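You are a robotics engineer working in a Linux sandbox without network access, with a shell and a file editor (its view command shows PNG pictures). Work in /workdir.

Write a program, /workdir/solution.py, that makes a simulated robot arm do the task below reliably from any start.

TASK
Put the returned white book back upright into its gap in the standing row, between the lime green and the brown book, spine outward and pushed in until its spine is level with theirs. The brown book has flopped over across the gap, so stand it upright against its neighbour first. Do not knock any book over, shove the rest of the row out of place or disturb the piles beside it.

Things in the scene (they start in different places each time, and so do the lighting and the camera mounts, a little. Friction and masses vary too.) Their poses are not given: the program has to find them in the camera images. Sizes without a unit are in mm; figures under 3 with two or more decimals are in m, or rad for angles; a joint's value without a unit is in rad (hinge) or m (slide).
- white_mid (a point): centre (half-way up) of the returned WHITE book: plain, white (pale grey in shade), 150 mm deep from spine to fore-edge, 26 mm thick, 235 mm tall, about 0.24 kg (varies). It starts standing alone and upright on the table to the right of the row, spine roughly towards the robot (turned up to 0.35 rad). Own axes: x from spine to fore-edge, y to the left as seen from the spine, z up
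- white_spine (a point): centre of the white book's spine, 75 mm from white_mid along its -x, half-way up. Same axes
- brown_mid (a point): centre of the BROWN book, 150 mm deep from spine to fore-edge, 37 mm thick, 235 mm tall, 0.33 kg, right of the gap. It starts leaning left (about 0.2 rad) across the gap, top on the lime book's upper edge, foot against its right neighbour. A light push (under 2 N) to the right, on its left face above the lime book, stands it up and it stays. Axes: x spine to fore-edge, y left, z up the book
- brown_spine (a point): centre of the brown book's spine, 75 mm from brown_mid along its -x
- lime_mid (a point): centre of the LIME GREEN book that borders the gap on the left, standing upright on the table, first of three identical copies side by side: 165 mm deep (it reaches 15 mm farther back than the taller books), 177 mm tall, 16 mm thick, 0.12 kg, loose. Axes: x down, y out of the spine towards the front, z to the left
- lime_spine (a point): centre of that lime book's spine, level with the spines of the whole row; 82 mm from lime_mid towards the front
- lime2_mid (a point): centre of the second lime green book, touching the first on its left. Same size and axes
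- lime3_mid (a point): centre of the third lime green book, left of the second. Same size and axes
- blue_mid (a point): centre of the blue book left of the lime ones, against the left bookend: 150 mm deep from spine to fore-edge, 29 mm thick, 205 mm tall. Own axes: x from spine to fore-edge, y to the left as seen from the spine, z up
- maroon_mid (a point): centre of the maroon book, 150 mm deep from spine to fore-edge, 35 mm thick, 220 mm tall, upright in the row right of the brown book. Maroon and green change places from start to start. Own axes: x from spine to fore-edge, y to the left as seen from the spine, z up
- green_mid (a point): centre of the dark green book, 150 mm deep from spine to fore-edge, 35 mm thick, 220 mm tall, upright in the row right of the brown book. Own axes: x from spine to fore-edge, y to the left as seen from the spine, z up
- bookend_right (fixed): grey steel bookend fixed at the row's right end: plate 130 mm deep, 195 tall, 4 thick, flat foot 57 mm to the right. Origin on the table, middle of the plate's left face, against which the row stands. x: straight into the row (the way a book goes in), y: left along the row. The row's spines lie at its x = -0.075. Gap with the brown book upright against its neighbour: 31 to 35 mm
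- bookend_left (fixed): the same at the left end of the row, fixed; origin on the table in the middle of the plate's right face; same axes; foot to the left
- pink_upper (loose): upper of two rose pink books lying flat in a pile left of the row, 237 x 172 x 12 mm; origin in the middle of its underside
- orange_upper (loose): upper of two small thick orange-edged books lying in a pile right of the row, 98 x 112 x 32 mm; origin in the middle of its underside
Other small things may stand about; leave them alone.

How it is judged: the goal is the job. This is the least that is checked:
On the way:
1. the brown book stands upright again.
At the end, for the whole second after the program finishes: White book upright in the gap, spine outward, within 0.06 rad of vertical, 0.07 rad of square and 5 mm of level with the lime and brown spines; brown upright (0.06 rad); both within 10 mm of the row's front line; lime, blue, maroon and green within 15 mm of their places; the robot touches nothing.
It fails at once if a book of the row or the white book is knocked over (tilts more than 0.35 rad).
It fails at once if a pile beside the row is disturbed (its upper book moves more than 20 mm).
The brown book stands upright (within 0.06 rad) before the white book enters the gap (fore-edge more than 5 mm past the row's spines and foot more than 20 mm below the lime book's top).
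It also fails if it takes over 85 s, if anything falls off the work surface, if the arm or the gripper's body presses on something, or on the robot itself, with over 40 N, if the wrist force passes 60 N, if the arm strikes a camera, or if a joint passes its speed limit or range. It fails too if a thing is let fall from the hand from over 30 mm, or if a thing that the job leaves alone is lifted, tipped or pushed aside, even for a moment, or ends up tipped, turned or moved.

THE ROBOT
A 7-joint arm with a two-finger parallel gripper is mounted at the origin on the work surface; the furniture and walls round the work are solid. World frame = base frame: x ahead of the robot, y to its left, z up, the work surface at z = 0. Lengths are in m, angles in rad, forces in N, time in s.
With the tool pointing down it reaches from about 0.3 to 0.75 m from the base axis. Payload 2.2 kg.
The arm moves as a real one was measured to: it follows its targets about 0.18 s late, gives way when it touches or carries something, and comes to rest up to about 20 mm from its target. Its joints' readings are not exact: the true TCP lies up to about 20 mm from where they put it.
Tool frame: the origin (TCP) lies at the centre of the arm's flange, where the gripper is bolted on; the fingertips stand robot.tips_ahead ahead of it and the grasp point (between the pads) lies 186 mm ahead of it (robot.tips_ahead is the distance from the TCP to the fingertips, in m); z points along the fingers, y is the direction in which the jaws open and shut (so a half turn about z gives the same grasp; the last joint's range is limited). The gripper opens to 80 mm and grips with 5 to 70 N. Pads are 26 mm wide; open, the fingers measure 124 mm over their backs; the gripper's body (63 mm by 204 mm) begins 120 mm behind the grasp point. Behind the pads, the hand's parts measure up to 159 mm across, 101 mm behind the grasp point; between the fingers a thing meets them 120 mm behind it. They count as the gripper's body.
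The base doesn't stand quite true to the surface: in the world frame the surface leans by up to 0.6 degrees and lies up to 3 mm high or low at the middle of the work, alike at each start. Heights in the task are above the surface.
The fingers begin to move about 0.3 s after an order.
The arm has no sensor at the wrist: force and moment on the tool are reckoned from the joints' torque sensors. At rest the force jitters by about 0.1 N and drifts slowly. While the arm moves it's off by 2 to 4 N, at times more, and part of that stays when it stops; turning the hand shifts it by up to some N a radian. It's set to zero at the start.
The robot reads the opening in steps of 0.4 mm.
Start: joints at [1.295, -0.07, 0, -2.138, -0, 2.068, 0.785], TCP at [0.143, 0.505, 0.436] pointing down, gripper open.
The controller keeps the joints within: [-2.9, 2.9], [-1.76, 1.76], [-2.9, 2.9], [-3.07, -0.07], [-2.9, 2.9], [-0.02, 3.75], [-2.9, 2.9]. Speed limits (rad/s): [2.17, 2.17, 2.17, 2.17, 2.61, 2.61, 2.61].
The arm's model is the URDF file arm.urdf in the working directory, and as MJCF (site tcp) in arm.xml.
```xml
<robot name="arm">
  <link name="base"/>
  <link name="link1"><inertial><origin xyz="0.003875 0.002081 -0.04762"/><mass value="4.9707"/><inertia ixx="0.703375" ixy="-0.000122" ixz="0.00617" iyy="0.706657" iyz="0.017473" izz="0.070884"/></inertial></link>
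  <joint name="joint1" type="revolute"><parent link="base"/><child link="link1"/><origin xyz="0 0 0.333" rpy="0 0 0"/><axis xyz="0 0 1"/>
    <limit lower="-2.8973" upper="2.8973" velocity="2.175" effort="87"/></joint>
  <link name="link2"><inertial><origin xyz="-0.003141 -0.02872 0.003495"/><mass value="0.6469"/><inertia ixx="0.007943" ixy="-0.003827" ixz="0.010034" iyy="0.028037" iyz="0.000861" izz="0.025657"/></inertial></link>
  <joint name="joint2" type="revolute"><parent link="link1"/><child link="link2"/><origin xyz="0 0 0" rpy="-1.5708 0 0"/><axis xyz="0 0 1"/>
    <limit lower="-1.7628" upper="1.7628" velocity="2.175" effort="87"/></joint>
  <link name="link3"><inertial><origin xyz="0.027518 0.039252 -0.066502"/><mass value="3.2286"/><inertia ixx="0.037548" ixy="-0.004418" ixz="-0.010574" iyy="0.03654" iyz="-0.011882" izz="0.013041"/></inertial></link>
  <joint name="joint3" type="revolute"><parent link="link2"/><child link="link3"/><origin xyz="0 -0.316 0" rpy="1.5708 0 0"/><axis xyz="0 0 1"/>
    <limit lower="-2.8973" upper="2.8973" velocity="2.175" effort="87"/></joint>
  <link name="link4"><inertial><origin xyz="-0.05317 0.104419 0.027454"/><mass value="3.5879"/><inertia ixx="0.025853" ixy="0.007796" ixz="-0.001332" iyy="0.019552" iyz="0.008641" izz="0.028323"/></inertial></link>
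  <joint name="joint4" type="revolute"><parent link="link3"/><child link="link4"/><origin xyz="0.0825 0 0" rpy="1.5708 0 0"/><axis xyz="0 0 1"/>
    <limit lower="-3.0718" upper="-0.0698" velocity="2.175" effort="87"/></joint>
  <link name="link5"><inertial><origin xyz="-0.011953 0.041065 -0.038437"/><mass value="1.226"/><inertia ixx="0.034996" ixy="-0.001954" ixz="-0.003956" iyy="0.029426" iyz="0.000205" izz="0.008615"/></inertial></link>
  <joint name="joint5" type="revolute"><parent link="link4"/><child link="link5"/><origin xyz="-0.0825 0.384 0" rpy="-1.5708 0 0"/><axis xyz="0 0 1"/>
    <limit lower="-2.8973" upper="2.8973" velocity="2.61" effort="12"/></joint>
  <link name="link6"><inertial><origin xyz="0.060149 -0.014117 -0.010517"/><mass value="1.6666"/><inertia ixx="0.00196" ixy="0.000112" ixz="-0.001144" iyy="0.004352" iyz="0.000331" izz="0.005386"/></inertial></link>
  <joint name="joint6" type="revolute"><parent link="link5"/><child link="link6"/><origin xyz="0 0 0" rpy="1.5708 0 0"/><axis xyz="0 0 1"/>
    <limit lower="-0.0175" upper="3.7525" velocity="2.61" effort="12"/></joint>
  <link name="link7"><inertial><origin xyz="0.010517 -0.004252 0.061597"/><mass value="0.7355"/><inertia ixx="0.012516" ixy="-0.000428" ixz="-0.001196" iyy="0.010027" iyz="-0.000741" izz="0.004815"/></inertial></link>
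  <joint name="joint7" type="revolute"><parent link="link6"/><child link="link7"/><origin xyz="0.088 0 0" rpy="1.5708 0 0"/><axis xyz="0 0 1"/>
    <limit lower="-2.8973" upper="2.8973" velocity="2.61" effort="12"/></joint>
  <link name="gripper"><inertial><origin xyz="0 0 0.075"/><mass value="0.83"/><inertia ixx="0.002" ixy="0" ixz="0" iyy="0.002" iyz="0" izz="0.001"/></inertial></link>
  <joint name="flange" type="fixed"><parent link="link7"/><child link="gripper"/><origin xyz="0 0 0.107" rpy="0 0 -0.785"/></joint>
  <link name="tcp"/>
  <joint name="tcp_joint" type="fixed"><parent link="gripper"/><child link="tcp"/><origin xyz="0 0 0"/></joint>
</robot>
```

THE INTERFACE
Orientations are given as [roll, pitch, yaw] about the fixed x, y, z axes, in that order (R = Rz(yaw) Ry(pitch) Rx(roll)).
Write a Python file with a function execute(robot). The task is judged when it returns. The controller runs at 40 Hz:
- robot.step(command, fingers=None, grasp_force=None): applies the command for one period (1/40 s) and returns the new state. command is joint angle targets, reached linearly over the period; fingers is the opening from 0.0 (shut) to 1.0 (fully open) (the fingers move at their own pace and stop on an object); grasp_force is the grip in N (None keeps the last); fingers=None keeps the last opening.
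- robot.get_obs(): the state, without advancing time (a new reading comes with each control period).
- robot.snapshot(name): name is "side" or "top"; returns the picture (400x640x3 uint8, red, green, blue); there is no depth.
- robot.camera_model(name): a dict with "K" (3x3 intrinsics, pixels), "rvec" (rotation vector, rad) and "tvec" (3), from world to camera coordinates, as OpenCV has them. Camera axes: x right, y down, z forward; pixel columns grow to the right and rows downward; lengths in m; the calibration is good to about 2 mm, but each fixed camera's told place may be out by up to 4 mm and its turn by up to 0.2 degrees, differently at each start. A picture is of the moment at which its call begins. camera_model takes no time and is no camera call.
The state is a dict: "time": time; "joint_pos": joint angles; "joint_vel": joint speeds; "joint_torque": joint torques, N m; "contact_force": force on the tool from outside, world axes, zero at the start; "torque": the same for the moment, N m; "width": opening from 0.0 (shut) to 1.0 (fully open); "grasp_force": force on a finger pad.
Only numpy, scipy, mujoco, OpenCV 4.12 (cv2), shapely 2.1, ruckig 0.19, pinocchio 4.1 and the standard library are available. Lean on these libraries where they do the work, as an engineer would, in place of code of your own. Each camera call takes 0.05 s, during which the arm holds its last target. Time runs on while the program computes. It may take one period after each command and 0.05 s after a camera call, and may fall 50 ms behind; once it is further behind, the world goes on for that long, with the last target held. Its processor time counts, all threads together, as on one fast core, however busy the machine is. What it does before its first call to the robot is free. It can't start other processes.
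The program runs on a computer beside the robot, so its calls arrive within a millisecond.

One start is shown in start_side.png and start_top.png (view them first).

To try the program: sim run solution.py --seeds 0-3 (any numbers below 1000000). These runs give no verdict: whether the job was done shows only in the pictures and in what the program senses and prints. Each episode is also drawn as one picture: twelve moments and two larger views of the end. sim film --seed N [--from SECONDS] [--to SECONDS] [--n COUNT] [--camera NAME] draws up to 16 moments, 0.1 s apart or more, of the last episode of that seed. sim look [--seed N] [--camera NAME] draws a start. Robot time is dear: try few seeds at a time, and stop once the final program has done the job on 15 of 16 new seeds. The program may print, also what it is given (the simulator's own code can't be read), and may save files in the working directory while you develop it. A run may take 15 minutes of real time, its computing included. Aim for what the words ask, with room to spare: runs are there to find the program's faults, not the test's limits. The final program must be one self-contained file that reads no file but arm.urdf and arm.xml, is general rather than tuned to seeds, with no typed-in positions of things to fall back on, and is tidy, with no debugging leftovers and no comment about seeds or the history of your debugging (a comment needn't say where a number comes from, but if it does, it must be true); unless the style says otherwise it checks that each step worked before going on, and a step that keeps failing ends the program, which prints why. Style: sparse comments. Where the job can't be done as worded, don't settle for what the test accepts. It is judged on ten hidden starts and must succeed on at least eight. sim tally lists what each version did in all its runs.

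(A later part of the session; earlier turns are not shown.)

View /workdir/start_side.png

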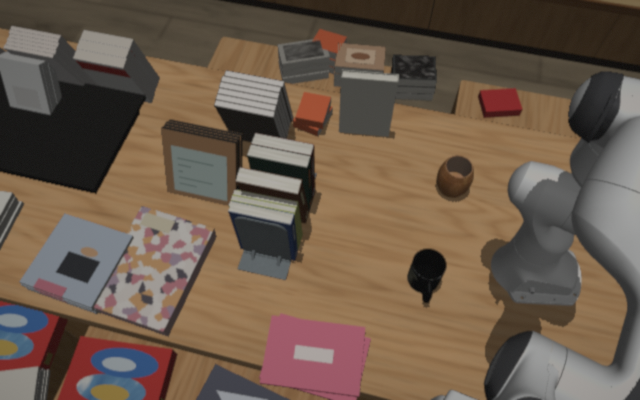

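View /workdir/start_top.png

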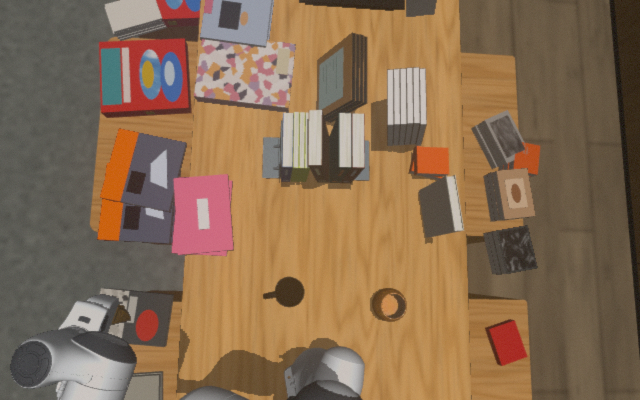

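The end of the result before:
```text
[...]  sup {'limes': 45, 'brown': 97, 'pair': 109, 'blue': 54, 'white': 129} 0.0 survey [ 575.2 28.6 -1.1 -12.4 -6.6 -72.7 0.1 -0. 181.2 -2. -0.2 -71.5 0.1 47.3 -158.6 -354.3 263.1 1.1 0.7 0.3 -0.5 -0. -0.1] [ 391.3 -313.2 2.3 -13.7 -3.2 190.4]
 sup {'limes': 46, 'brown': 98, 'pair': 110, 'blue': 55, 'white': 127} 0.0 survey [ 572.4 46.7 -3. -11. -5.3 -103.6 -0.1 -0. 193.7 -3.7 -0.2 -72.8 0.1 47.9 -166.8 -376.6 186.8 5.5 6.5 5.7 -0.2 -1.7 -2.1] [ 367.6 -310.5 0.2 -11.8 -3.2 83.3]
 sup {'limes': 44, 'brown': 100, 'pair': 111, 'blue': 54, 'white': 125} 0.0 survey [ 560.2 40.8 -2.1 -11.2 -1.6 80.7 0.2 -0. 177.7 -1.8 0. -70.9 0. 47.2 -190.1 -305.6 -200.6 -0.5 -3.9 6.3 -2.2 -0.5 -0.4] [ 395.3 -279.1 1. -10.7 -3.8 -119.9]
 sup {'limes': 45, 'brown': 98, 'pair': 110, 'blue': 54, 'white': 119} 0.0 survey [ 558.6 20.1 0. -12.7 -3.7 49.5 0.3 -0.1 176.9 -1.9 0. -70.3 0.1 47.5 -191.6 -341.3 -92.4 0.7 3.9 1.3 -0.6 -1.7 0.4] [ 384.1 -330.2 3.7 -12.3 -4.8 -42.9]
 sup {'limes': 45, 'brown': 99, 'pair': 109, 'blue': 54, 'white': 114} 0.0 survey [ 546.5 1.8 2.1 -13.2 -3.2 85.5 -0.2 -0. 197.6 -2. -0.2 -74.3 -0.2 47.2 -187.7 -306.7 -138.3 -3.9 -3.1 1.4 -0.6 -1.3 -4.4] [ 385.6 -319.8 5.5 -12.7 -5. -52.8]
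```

```bash
cd /workdir; grep -n -i -e dbg -e seed -e pickle solution.py; awk 'length>120' solution.py; sed -n '/^def tool/,$p' solution.py; sim run solution.py --seeds 100-107
```

```text
def tool(x, y, z, pitch, roll=0.0):
    """Fingertip pose, pointing down and pitched forward, with the jaws opening sideways."""
    return pose(x, y, z, roll) @ pose(roll=np.pi, pitch=-pitch)


GRIP = tool(0.035, 0, WHITE[2] - 0.052, 0.22)
CARRY_HEIGHT = 0.13
HOVER = 0.007
STAND_OFF = 0.016
PROUD = 0.064  # the spine's lead over the row on release, so that the fingers clear the neighbours
HELD_ROUGHLY = [0.008, 0.008, 0.008, 0.03, 0.03, 0.03]
HELD = [0.003, 0.003, 0.003, 0.01, 0.01, 0.01]
STANDING = [0.006, 0.003, 0.0005, 0.01, 0.002, 0.03]


class Job:
    def __init__(self, robot):
        self.arm = Arm(robot)
        self.scene = Scene(robot)
        self.grip = GRIP  # the hand in the held book's frame

    def hand_solids(self):
        hand = self.arm.hand()
        return finger_solids(hand, self.arm.opening) + body_solids(hand @ pose(x=0.004))

    def observe(self, measure):
        """Make a measurement at rest, with fresh pictures if it fails."""
        for tries_left in (2, 1, 0):
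            self.arm.settle(0.4)
            try:
                return measure()
            except StepFailed:
                if not tries_left:
                    raise

    def locate_hand(self):
        """Correct the hand's position by sight, trying other backgrounds if it is not seen well."""
        arm = self.arm
        place = arm.hand(arm.plan[-1])
        for aside in (0.0, 0.025, -0.025):
            if aside:
                arm.move(pose(y=aside, z=0.05) @ place)
            arm.settle(0.4)
            try:
                offset = arm.offset + self.scene.hand_error(arm.hand(), arm.opening)
                if np.linalg.norm(offset) > 0.04:
                    raise StepFailed("the fingers are seen too far from where the joints put them")
                arm.offset = offset
                return
            except StepFailed as why:
                failure = why
        raise failure

    def measure_held(self, spread):
        """Measure the book in the hand; the jaws are centred on it, which also places the hand."""
        arm, scene = self.arm, self.scene
        seen = self.observe(lambda: scene.refit_white(
            arm.hand() @ np.linalg.inv(self.grip), spread, WHITE_EDGES, self.hand_solids()))
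        arm.offset -= scene.white[:3, 1] * relative(scene.white, arm.hand())[1, 3]
        self.grip = relative(scene.white, arm.hand())
        return seen

    def measure_standing(self, x):
        scene = self.scene
        _, y, _, _, _, yaw = coords(relative(scene.row, scene.white))
        return self.observe(lambda: scene.refit_white(
            scene.row @ pose(x, y, yaw=yaw), STANDING, SHELVED_EDGES, self.hand_solids()))

    def carry(self, x, y, z, speed, force_limit=None):
        """Take the held book, square and upright, to a place in the row's frame."""
        return self.arm.move(self.scene.row @ pose(x, y, z) @ self.grip, speed, force_limit)

    def stand_brown_up(self):
        arm, scene = self.arm, self.scene
        depth, beside, low, high = 0.055, 0.031, 0.203, 0.275

        def at(x, y, z):
            return scene.row @ tool(x, y, z, 0.48, roll=-0.15)

        def find_fingers():
            arm.jaws(JAW_SPAN, wait=False)
            arm.swing(at(-0.085, beside, 0.25))
            self.locate_hand()
            arm.jaws(0, wait=False)
            arm.move(at(-0.06, beside, high))

        reached = False
        for short in (0.015, 0.010, 0.005):
            if not reached:
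                find_fingers()
            arm.move(at(depth, beside, high))
            reached = arm.move(at(depth, beside, low), 0.05, force_limit=10)
            if reached:
                arm.move(at(depth, short - scene.full_gap, low), 0.022, force_limit=8)
            arm.move(arm.hand() @ pose(y=-0.008, z=low - high - 0.015), 0.1)
            arm.move(at(-0.07, beside, 0.31), 0.15)
            self.observe(lambda: scene.refit_row(self.hand_solids(), np.arange(0, 0.24, 0.01)))
            if abs(scene.brown_lean) < 0.02:
                return
        raise StepFailed(f"the brown book still leans by {scene.brown_lean:.2f} rad")

    def pick_white(self):
        arm, scene = self.arm, self.scene
        arm.jaws(JAW_SPAN, wait=False)
        arm.move(scene.white @ tool(0, 0, 0.31, 0.3), 0.2)
        # The more the hand is pitched, the more of the fingers the cameras see.
        lookouts = [scene.white @ tool(-0.03, 0, 0.21, pitch) for pitch in (0.5, 0.43, 0.36)]
        lookout = next(filter(arm.within_easy_reach, lookouts), lookouts[-1])
        for _ in range(2):
            arm.move(lookout)
            self.locate_hand()
            arm.move(lookout, 0.06)
            if arm.move(scene.white @ GRIP, 0.07, force_limit=10):
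                arm.settle(0.3)
                arm.jaws(WHITE[1] + 0.012)
                arm.jaws(0, force=50)
                if abs(arm.opening - WHITE[1]) < 0.005:
                    arm.move(scene.white @ pose(z=CARRY_HEIGHT) @ GRIP, 0.09)
                    return
                arm.jaws(JAW_SPAN)
        raise StepFailed("the jaws do not close on the white book")

    def line_up(self, spread):
        """Bring the held book square in front of the gap, by sight."""
        x, y = -WHITE[0] - STAND_OFF, -self.scene.gap / 2
        self.measure_held(spread)
        for _ in range(4):
            self.carry(x, y, HOVER, 0.04)
            _, seen_y, seen_z, roll, _, yaw = self.measure_held(HELD)
            across = seen_y - y + corners((0, WHITE[0]), [0], (0, WHITE[2])) @ (yaw, 0, -roll)
            if np.abs(across).max() < 0.0012 and abs(seen_z - HOVER) < 0.003:
                return
        raise StepFailed("the white book does not line up with the gap")

    def insert_white(self):
        arm, scene = self.arm, self.scene
        clear, middle = -WHITE[0] - 0.035, -scene.gap / 2
        self.carry(clear, relative(scene.row, scene.white)[1, 3] + 0.05, CARRY_HEIGHT, 0.12)
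        self.carry(clear, middle, CARRY_HEIGHT, 0.16)
        self.carry(clear + 0.01, middle, 0.025, 0.1)
        for spread in (HELD_ROUGHLY, HELD):
            self.line_up(spread)
            if self.carry(0.009 - WHITE[0], middle, HOVER, 0.025, force_limit=8):
                if not self.observe(scene.neighbours_in_place):
                    self.carry(-WHITE[0] - STAND_OFF, middle, HOVER, 0.04)
                    raise StepFailed("the white book caught a neighbour on its way in")
                self.measure_held(HELD)
                if self.carry(-PROUD, middle, HOVER, 0.035, force_limit=10):
                    return
            self.carry(-WHITE[0] - STAND_OFF, middle, HOVER, 0.04)
        raise StepFailed("the white book jams in the gap")

    def set_white_down(self):
        for _ in range(3):
            self.arm.settle(0.2)
            self.carry(-PROUD, -self.scene.gap / 2, -0.004, 0.008, force_limit=6)
            if self.measure_held(HELD)[2] < 0.0035:
                self.arm.jaws(WHITE[1] + 0.024)
                return
        raise StepFailed("the white book does not come down onto the table")

    def push_white_home(self):
        """Push low on the spine with both fingertips, so that the book neither tips nor turns."""
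        arm, scene = self.arm, self.scene
        level = scene.brown_spine / 2
        spine, y = relative(scene.row, scene.white)[:2, 3]

        def at(spine_x, z=0.1):
            return scene.row @ tool(spine_x - TIP_HALF_WIDTH, y, z, 0.28)

        arm.move(at(spine - 0.02, GRIP[2, 3]), 0.08)
        arm.jaws(0.009, wait=False)
        arm.move(at(spine - 0.02), 0.09)
        spine = self.measure_standing(spine)[0]
        aim = level - 0.011
        arm.move(at(aim), 0.03, force_limit=15)
        spine = self.measure_standing(aim)[0]
        for _ in range(5):
            if level - spine < 0.001:
                break
            advance = min(level - spine, max(0.004, 0.7 * (level - spine)))
            aim += advance
            if not arm.move(at(aim), 0.015, force_limit=15):
                break
            spine = self.measure_standing(spine + advance)[0]
        arm.move(at(aim - 0.03, 0.11), 0.06)
        arm.move(at(-0.11, 0.24), 0.15)

    def inspect(self):
        scene = self.scene
        self.observe(lambda: scene.refit_row([*self.hand_solids(), book_solid("white", scene.white)], [0.0]))
        spine, _, _, roll, _, yaw = self.measure_standing(relative(scene.row, scene.white)[0, 3])
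        state = (f"white spine {spine * 1e3:+.1f} mm from the lime and {(spine - scene.brown_spine) * 1e3:+.1f} mm "
                 f"from the brown, tilt {roll:+.3f} rad, turn {yaw:+.3f} rad; brown tilt {scene.brown_lean:+.3f} rad")
        if (max(abs(spine), abs(spine - scene.brown_spine)) > 0.004
                or max(abs(roll), abs(yaw), abs(scene.brown_lean)) > 0.05):
            raise StepFailed(f"the row is not tidy: {state}")
        return state

    def run(self):
        self.observe(self.scene.survey)
        self.stand_brown_up()
        if self.scene.gap < WHITE[1] + 0.002:
            raise StepFailed(f"the gap is only {self.scene.gap * 1e3:.0f} mm wide")
        offset_at_row = self.arm.offset[:2].copy()
        self.pick_white()
        self.arm.offset[:2] = offset_at_row
        self.insert_white()
        self.set_white_down()
        self.push_white_home()
        return self.inspect()


def execute(robot):
    try:
        print(f"Done: {Job(robot).run()}.")
    except StepFailed as why:
        print(f"Stopped: {why}.")
seed 100: ran (55.98 s, 1.8 s of it while the program computed)
  peaks (forces smoothed over 0.04 s; joint_speed as a share of its limit): {'wrist_N': 5.01, 'joint_speed': 0.51}
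  printed:
    Done: white spine -0.4 mm from the lime and -0.7 mm from the brown, tilt +0.005 rad, turn +0.003 rad; brown tilt -0.000 rad.
seed 101: ran (54.08 s, 1.86 s of it while the program computed)
  peaks (forces smoothed over 0.04 s; joint_speed as a share of its limit): {'wrist_N': 4.97, 'joint_speed': 0.5}
  printed:
    Done: white spine -0.0 mm from the lime and -0.1 mm from the brown, tilt +0.002 rad, turn +0.008 rad; brown tilt +0.001 rad.
seed 102: ran (54.82 s, 1.87 s of it while the program computed)
  peaks (forces smoothed over 0.04 s; joint_speed as a share of its limit): {'wrist_N': 4.83, 'joint_speed': 0.5}
  printed:
    Done: white spine -0.3 mm from the lime and -0.2 mm from the brown, tilt +0.004 rad, turn +0.004 rad; brown tilt -0.001 rad.
seed 103: ran (53.93 s, 1.88 s of it while the program computed)
  peaks (forces smoothed over 0.04 s; joint_speed as a share of its limit): {'wrist_N': 4.1, 'joint_speed': 0.5}
  printed:
    Done: white spine -0.3 mm from the lime and -0.4 mm from the brown, tilt +0.002 rad, turn -0.001 rad; brown tilt -0.007 rad.
seed 104: ran (55.95 s, 1.75 s of it while the program computed)
  peaks (forces smoothed over 0.04 s; joint_speed as a share of its limit): {'wrist_N': 5.58, 'joint_speed': 0.5}
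  printed:
    Done: white spine +0.5 mm from the lime and +0.3 mm from the brown, tilt +0.002 rad, turn +0.004 rad; brown tilt +0.001 rad.
seed 105: ran (54.83 s, 1.83 s of it while the program computed)
  peaks (forces smoothed over 0.04 s; joint_speed as a share of its limit): {'wrist_N': 3.55, 'joint_speed': 0.5}
  printed:
    Done: white spine +0.0 mm from the lime and -0.2 mm from the brown, tilt +0.002 rad, turn -0.003 rad; brown tilt -0.002 rad.
seed 106: ran (54.49 s, 1.89 s of it while the program computed)
  peaks (forces smoothed over 0.04 s; joint_speed as a share of its limit): {'wrist_N': 4.95, 'joint_speed': 0.5}
  printed:
    Done: white spine -0.3 mm from the lime and -0.2 mm from the brown, tilt -0.002 rad, turn -0.005 rad; brown tilt -0.007 rad.
seed 107: ran (54.27 s, 1.84 s of it while the program computed)
  peaks (forces smoothed over 0.04 s; joint_speed as a share of its limit): {'wrist_N': 3.81, 'joint_speed': 0.5}
  printed:
    Done: white spine -0.3 mm from the lime and +0.2 mm from the brown, tilt +0.004 rad, turn +0.005 rad; brown tilt -0.004 rad.
seed 100 drawn, picture: /workdir/pics/film_52_100.png
seed 101 drawn, picture: /workdir/pics/film_52_101.png
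seed 102 drawn, picture: /workdir/pics/film_52_102.png
seed 103 drawn, picture: /workdir/pics/film_52_103.png
seed 104 drawn, picture: /workdir/pics/film_52_104.png
seed 105 drawn, picture: /workdir/pics/film_52_105.png
seed 106 drawn, picture: /workdir/pics/film_52_106.png
seed 107 drawn, picture: /workdir/pics/film_52_107.png
8 run
```

```bash
cd /workdir; sim run solution.py --seeds 108-115 | grep -v drawn; python -c "
import cv2,glob,numpy as np
F=[cv2.imread(glob.glob(f'pics/film_*_{s}.png')[0]) for s in range(100,116)]
for n,c in(('a',lambda f:f[770:1040,140:470]),('b',lambda f:f[800:1000,750:950])):
    T=[cv2.resize(c(f),None,fx=1.5 if n=='a' else 2,fy=1.5 if n=='a' else 2,interpolation=cv2.INTER_CUBIC) for f in F];cv2.imwrite(f'/tmp/{n}.png',np.vstack([np.hstack(T[i:i+4]) for i in range(0,16,4)]))
"; sim tally | tail -20; sim film --seed 113 --from 7 --to 50 --n 16
```

View /tmp/a.png

View /tmp/b.png

```text
seed 108: ran (54.26 s, 1.71 s of it while the program computed)
  peaks (forces smoothed over 0.04 s; joint_speed as a share of its limit): {'wrist_N': 3.36, 'joint_speed': 0.5}
  printed:
    Done: white spine -0.2 mm from the lime and -0.4 mm from the brown, tilt +0.000 rad, turn +0.004 rad; brown tilt -0.001 rad.
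seed 109: ran (54.88 s, 1.93 s of it while the program computed)
  peaks (forces smoothed over 0.04 s; joint_speed as a share of its limit): {'wrist_N': 5.89, 'joint_speed': 0.5}
  printed:
    Done: white spine -0.2 mm from the lime and -0.1 mm from the brown, tilt +0.000 rad, turn +0.001 rad; brown tilt -0.004 rad.
seed 110: ran (46.79 s, 1.69 s of it while the program computed)
  peaks (forces smoothed over 0.04 s; joint_speed as a share of its limit): {'wrist_N': 6.96, 'joint_speed': 0.5}
  printed:
    Stopped: the white book does not come down onto the table.
seed 111: ran (54.73 s, 1.82 s of it while the program computed)
  peaks (forces smoothed over 0.04 s; joint_speed as a share of its limit): {'wrist_N': 5.66, 'joint_speed': 0.5}
  printed:
    Done: white spine -0.4 mm from the lime and -0.1 mm from the brown, tilt -0.001 rad, turn +0.001 rad; brown tilt -0.005 rad.
seed 112: ran (55.0 s, 1.68 s of it while the program computed)
  peaks (forces smoothed over 0.04 s; joint_speed as a share of its limit): {'wrist_N': 4.71, 'joint_speed': 0.5}
  printed:
    Done: white spine -0.3 mm from the lime and -0.1 mm from the brown, tilt +0.001 rad, turn +0.001 rad; brown tilt +0.001 rad.
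seed 113: ran (53.66 s, 1.81 s of it while the program computed)
  peaks (forces smoothed over 0.04 s; joint_speed as a share of its limit): {'wrist_N': 4.36, 'joint_speed': 0.5}
  printed:
    Done: white spine -0.2 mm from the lime and -0.2 mm from the brown, tilt +0.006 rad, turn +0.011 rad; brown tilt -0.002 rad.
seed 114: ran (55.69 s, 1.79 s of it while the program computed)
  peaks (forces smoothed over 0.04 s; joint_speed as a share of its limit): {'wrist_N': 4.11, 'joint_speed': 0.5}
  printed:
    Done: white spine -0.3 mm from the lime and -0.3 mm from the brown, tilt +0.002 rad, turn +0.000 rad; brown tilt -0.005 rad.
seed 115: ran (54.28 s, 1.65 s of it while the program computed)
  peaks (forces smoothed over 0.04 s; joint_speed as a share of its limit): {'wrist_N': 3.73, 'joint_speed': 0.5}
  printed:
    Done: white spine -0.1 mm from the lime and -0.4 mm from the brown, tilt +0.002 rad, turn +0.007 rad; brown tilt -0.002 rad.
8 run
version 1, dev/cap.py: 6 runs, on seeds 0-5; peak wrist force 0 N, highest fall 0 mm, largest shift of a thing to be left alone 0 mm
version 2, dev/t1.py: 1 runs, on seeds 0; peak wrist force 1 N, highest fall 0 mm, largest shift of a thing to be left alone 0 mm
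version 3, dev/t2.py: 1 runs, on seeds 1; peak wrist force 4 N, highest fall 0 mm, largest shift of a thing to be left alone 0 mm
version 4, dev/t3.py: 1 runs, on seeds 4; peak wrist force 1 N, highest fall 0 mm, largest shift of a thing to be left alone 0 mm
version 5, dev/full.py: 1 runs, on seeds 0; peak wrist force 4 N, highest fall 0 mm, largest shift of a thing to be left alone 0 mm
version 6, dev/full.py: 3 runs, on seeds 2-4; peak wrist force 5 N, highest fall 0 mm, largest shift of a thing to be left alone 0 mm
version 7, dev/full.py: 5 runs, on seeds 5-9; peak wrist force 8 N, highest fall 0 mm, largest shift of a thing to be left alone 0 mm
version 8, dev/full.py: 2 runs, on seeds 9-10; peak wrist force 15 N, highest fall 0 mm, largest shift of a thing to be left alone 1 mm
version 9, dev/sv.py: 24 runs, on seeds 20-43; peak wrist force 0 N, highest fall 0 mm, largest shift of a thing to be left alone 0 mm
version 10, solution.py as it stands: 16 runs, on seeds 100-115; peak wrist force 7 N, highest fall 0 mm, largest shift of a thing to be left alone 0 mm
picture: /workdir/pics/part_1_113.png
```

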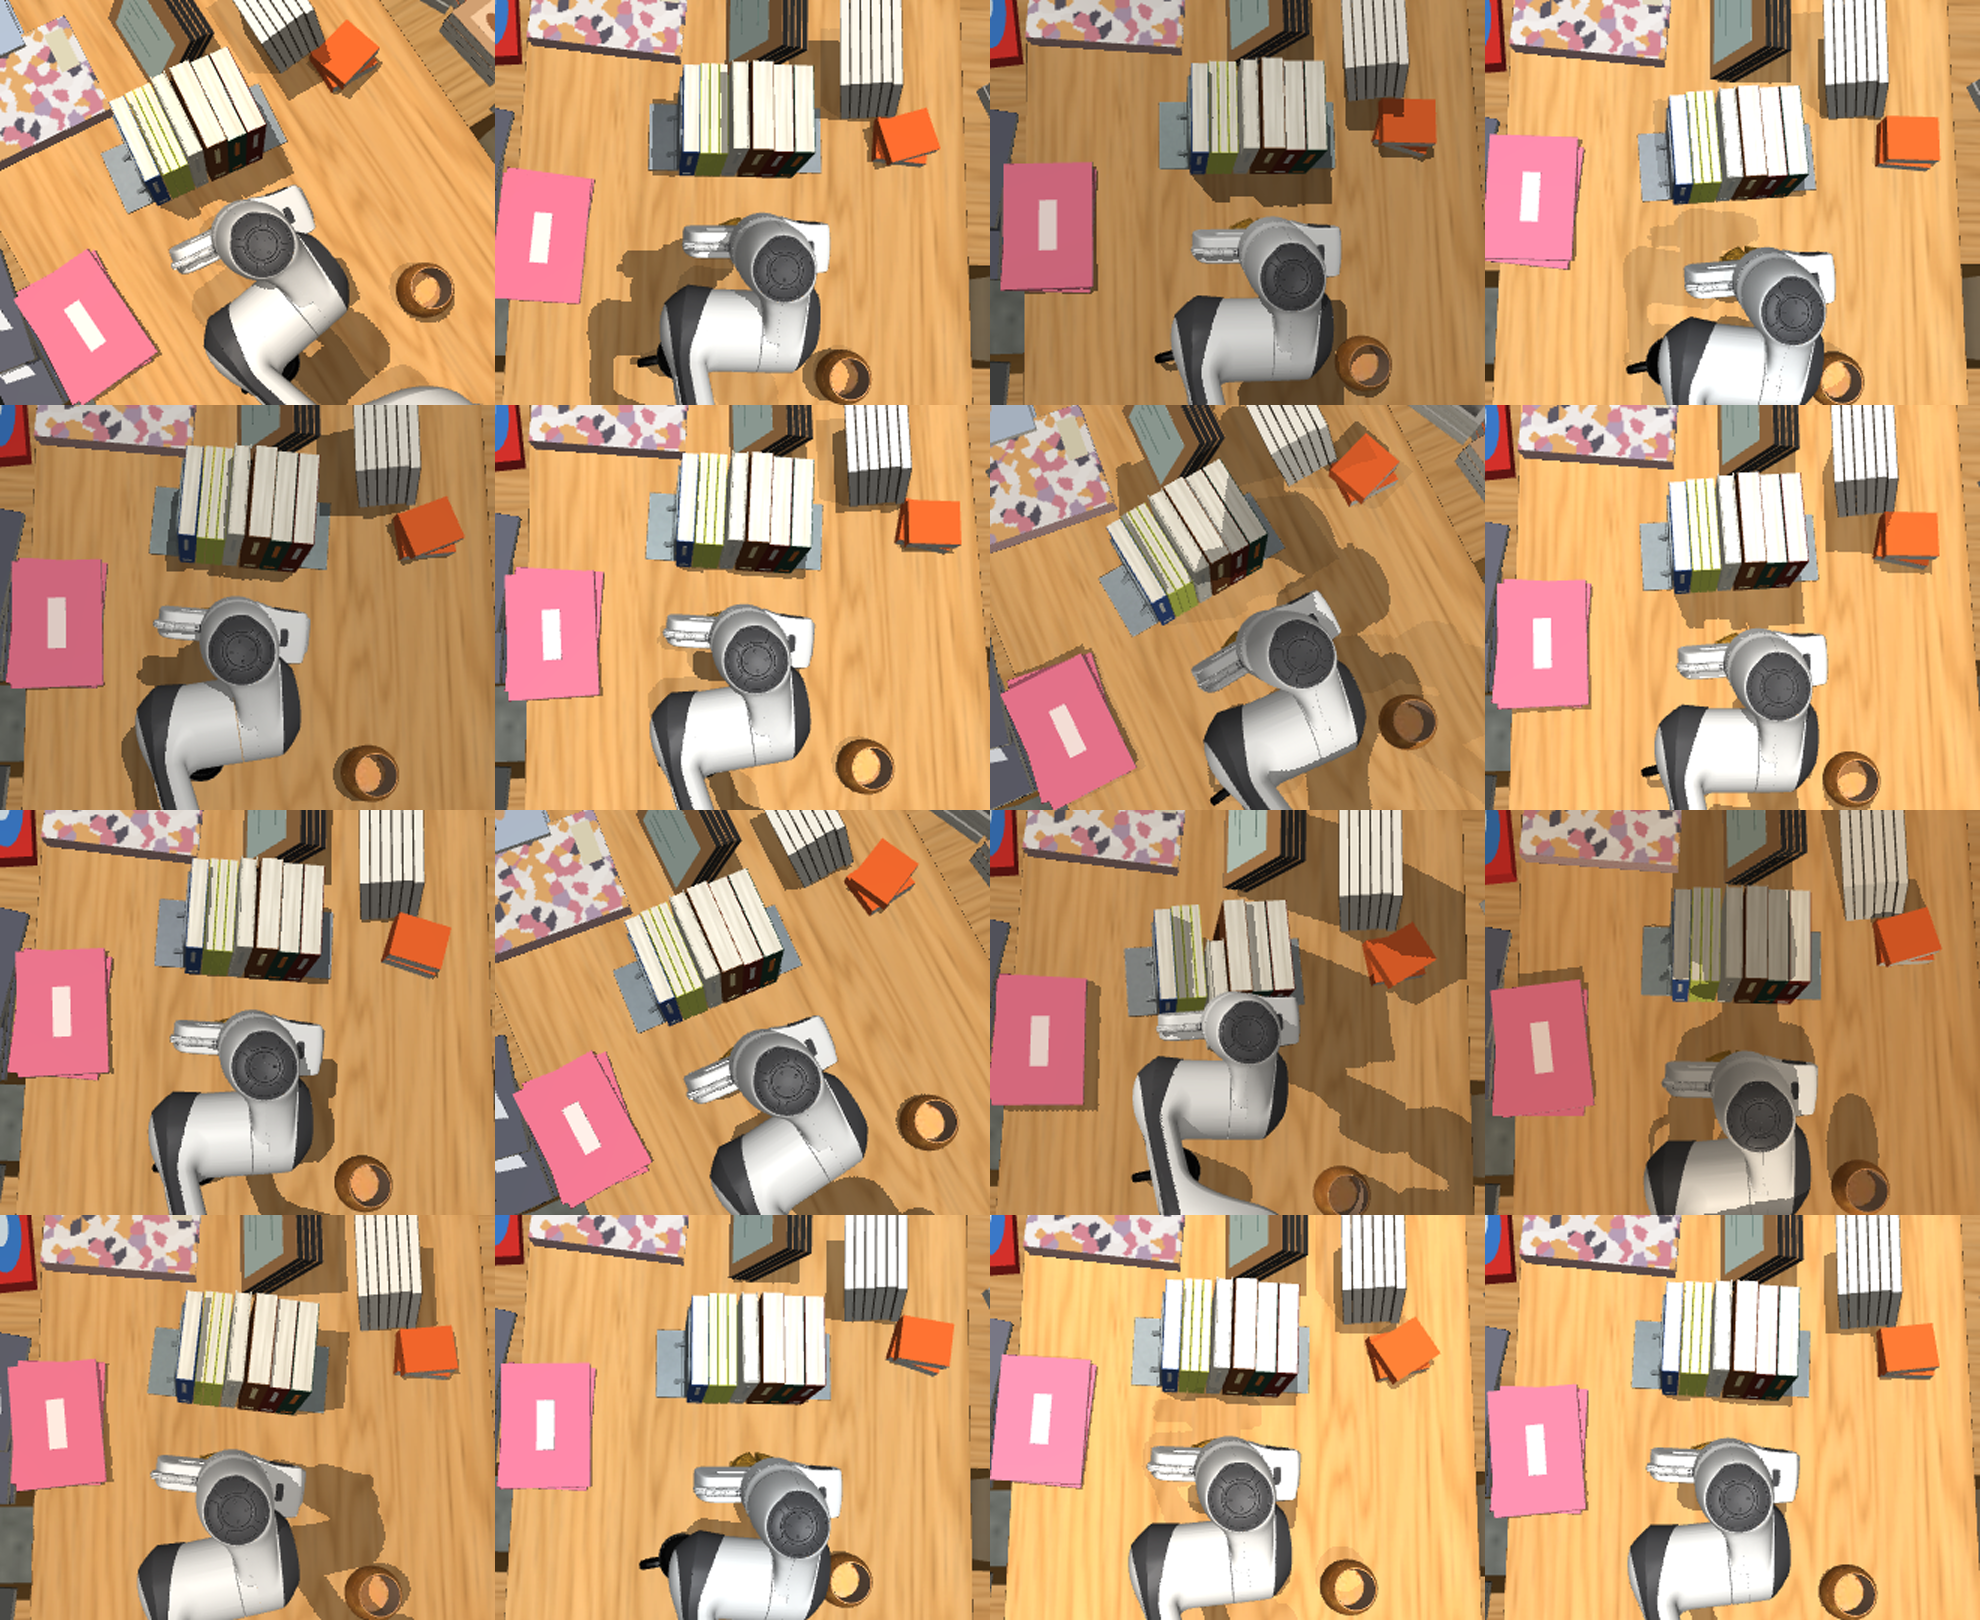

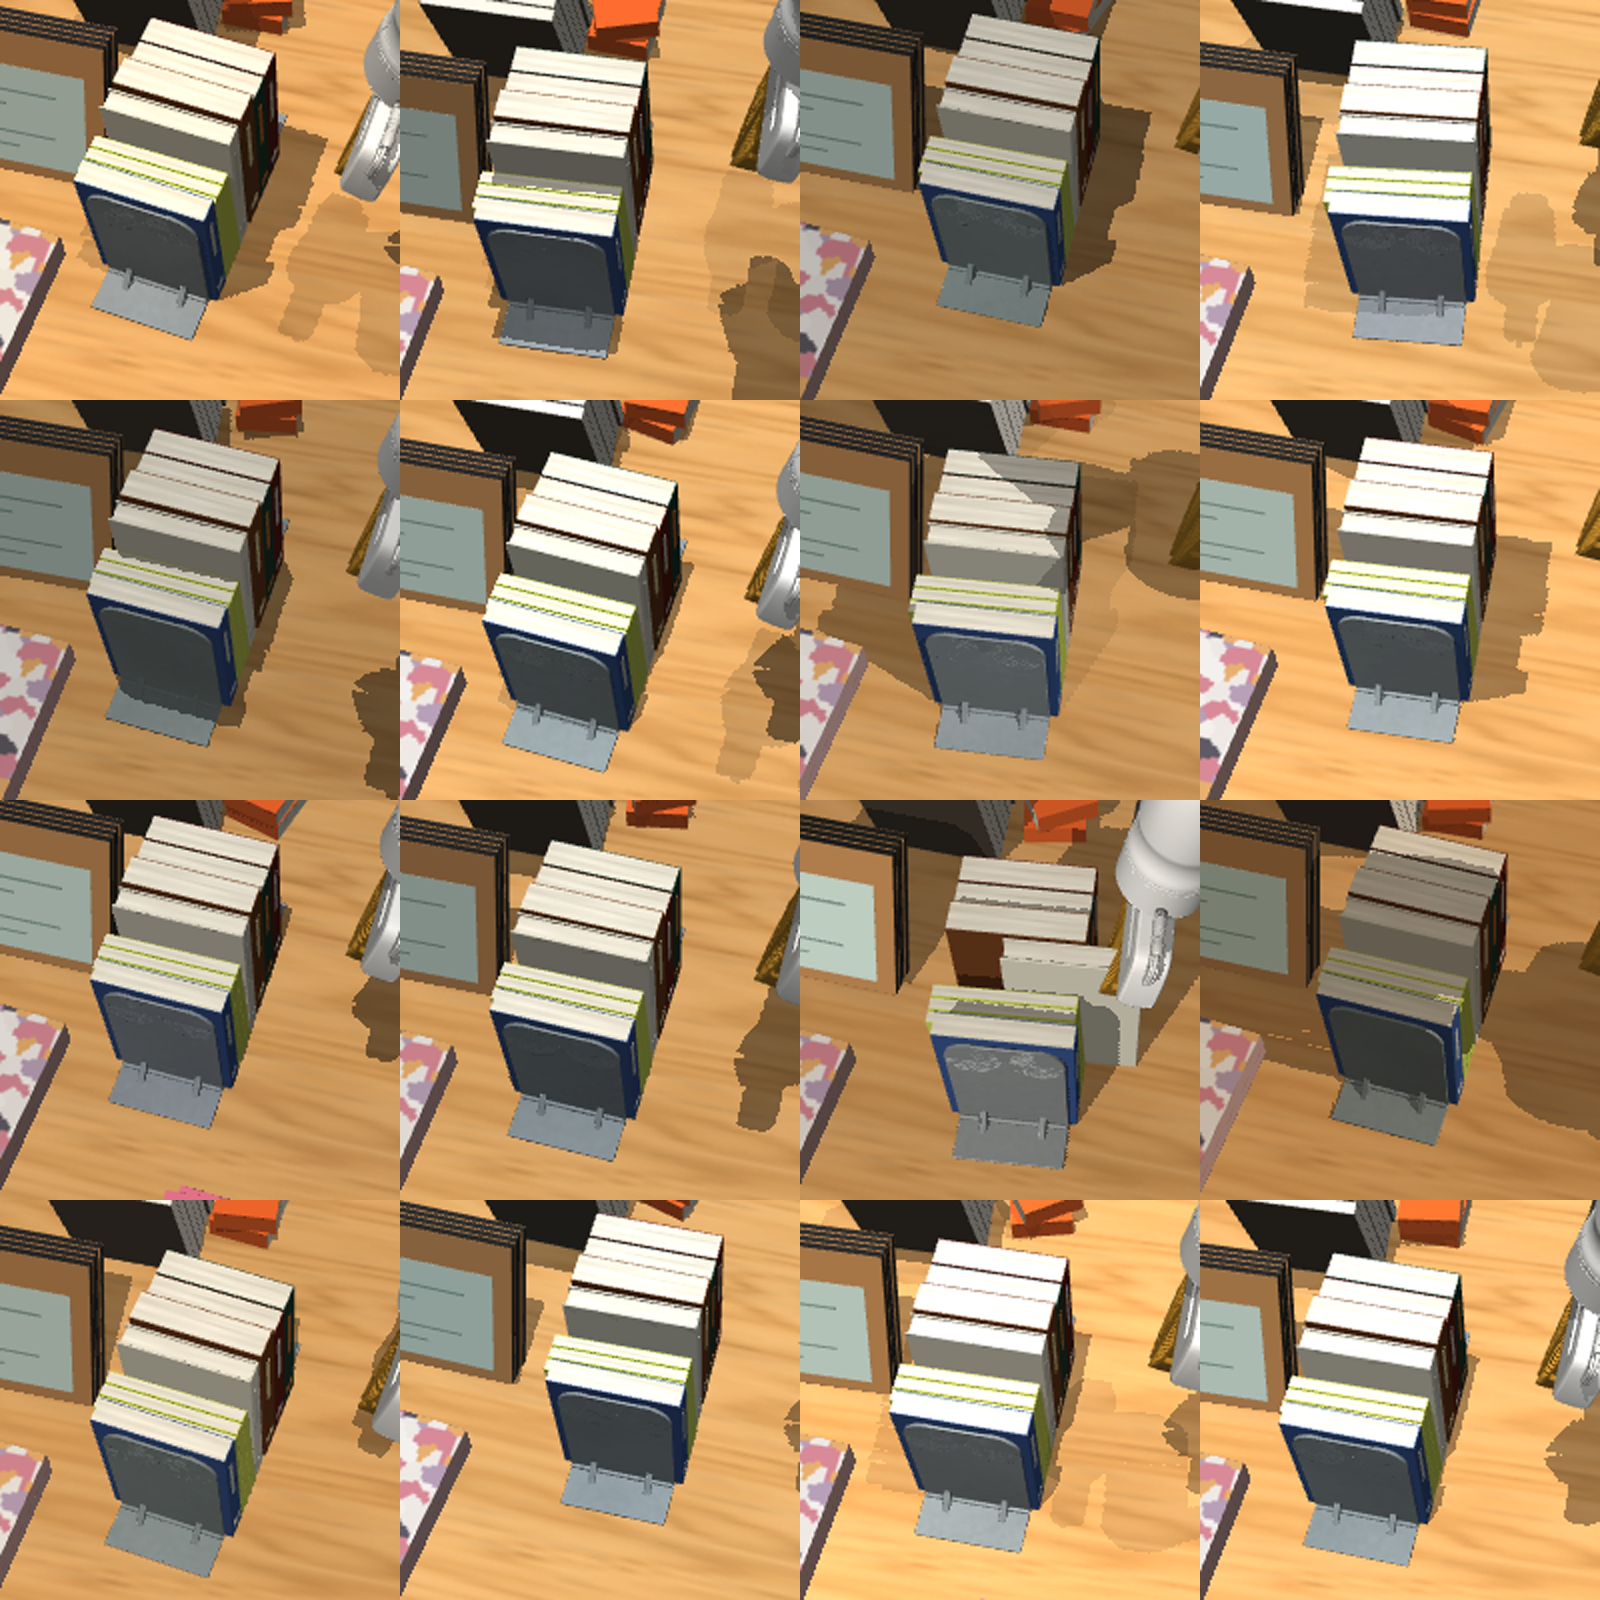

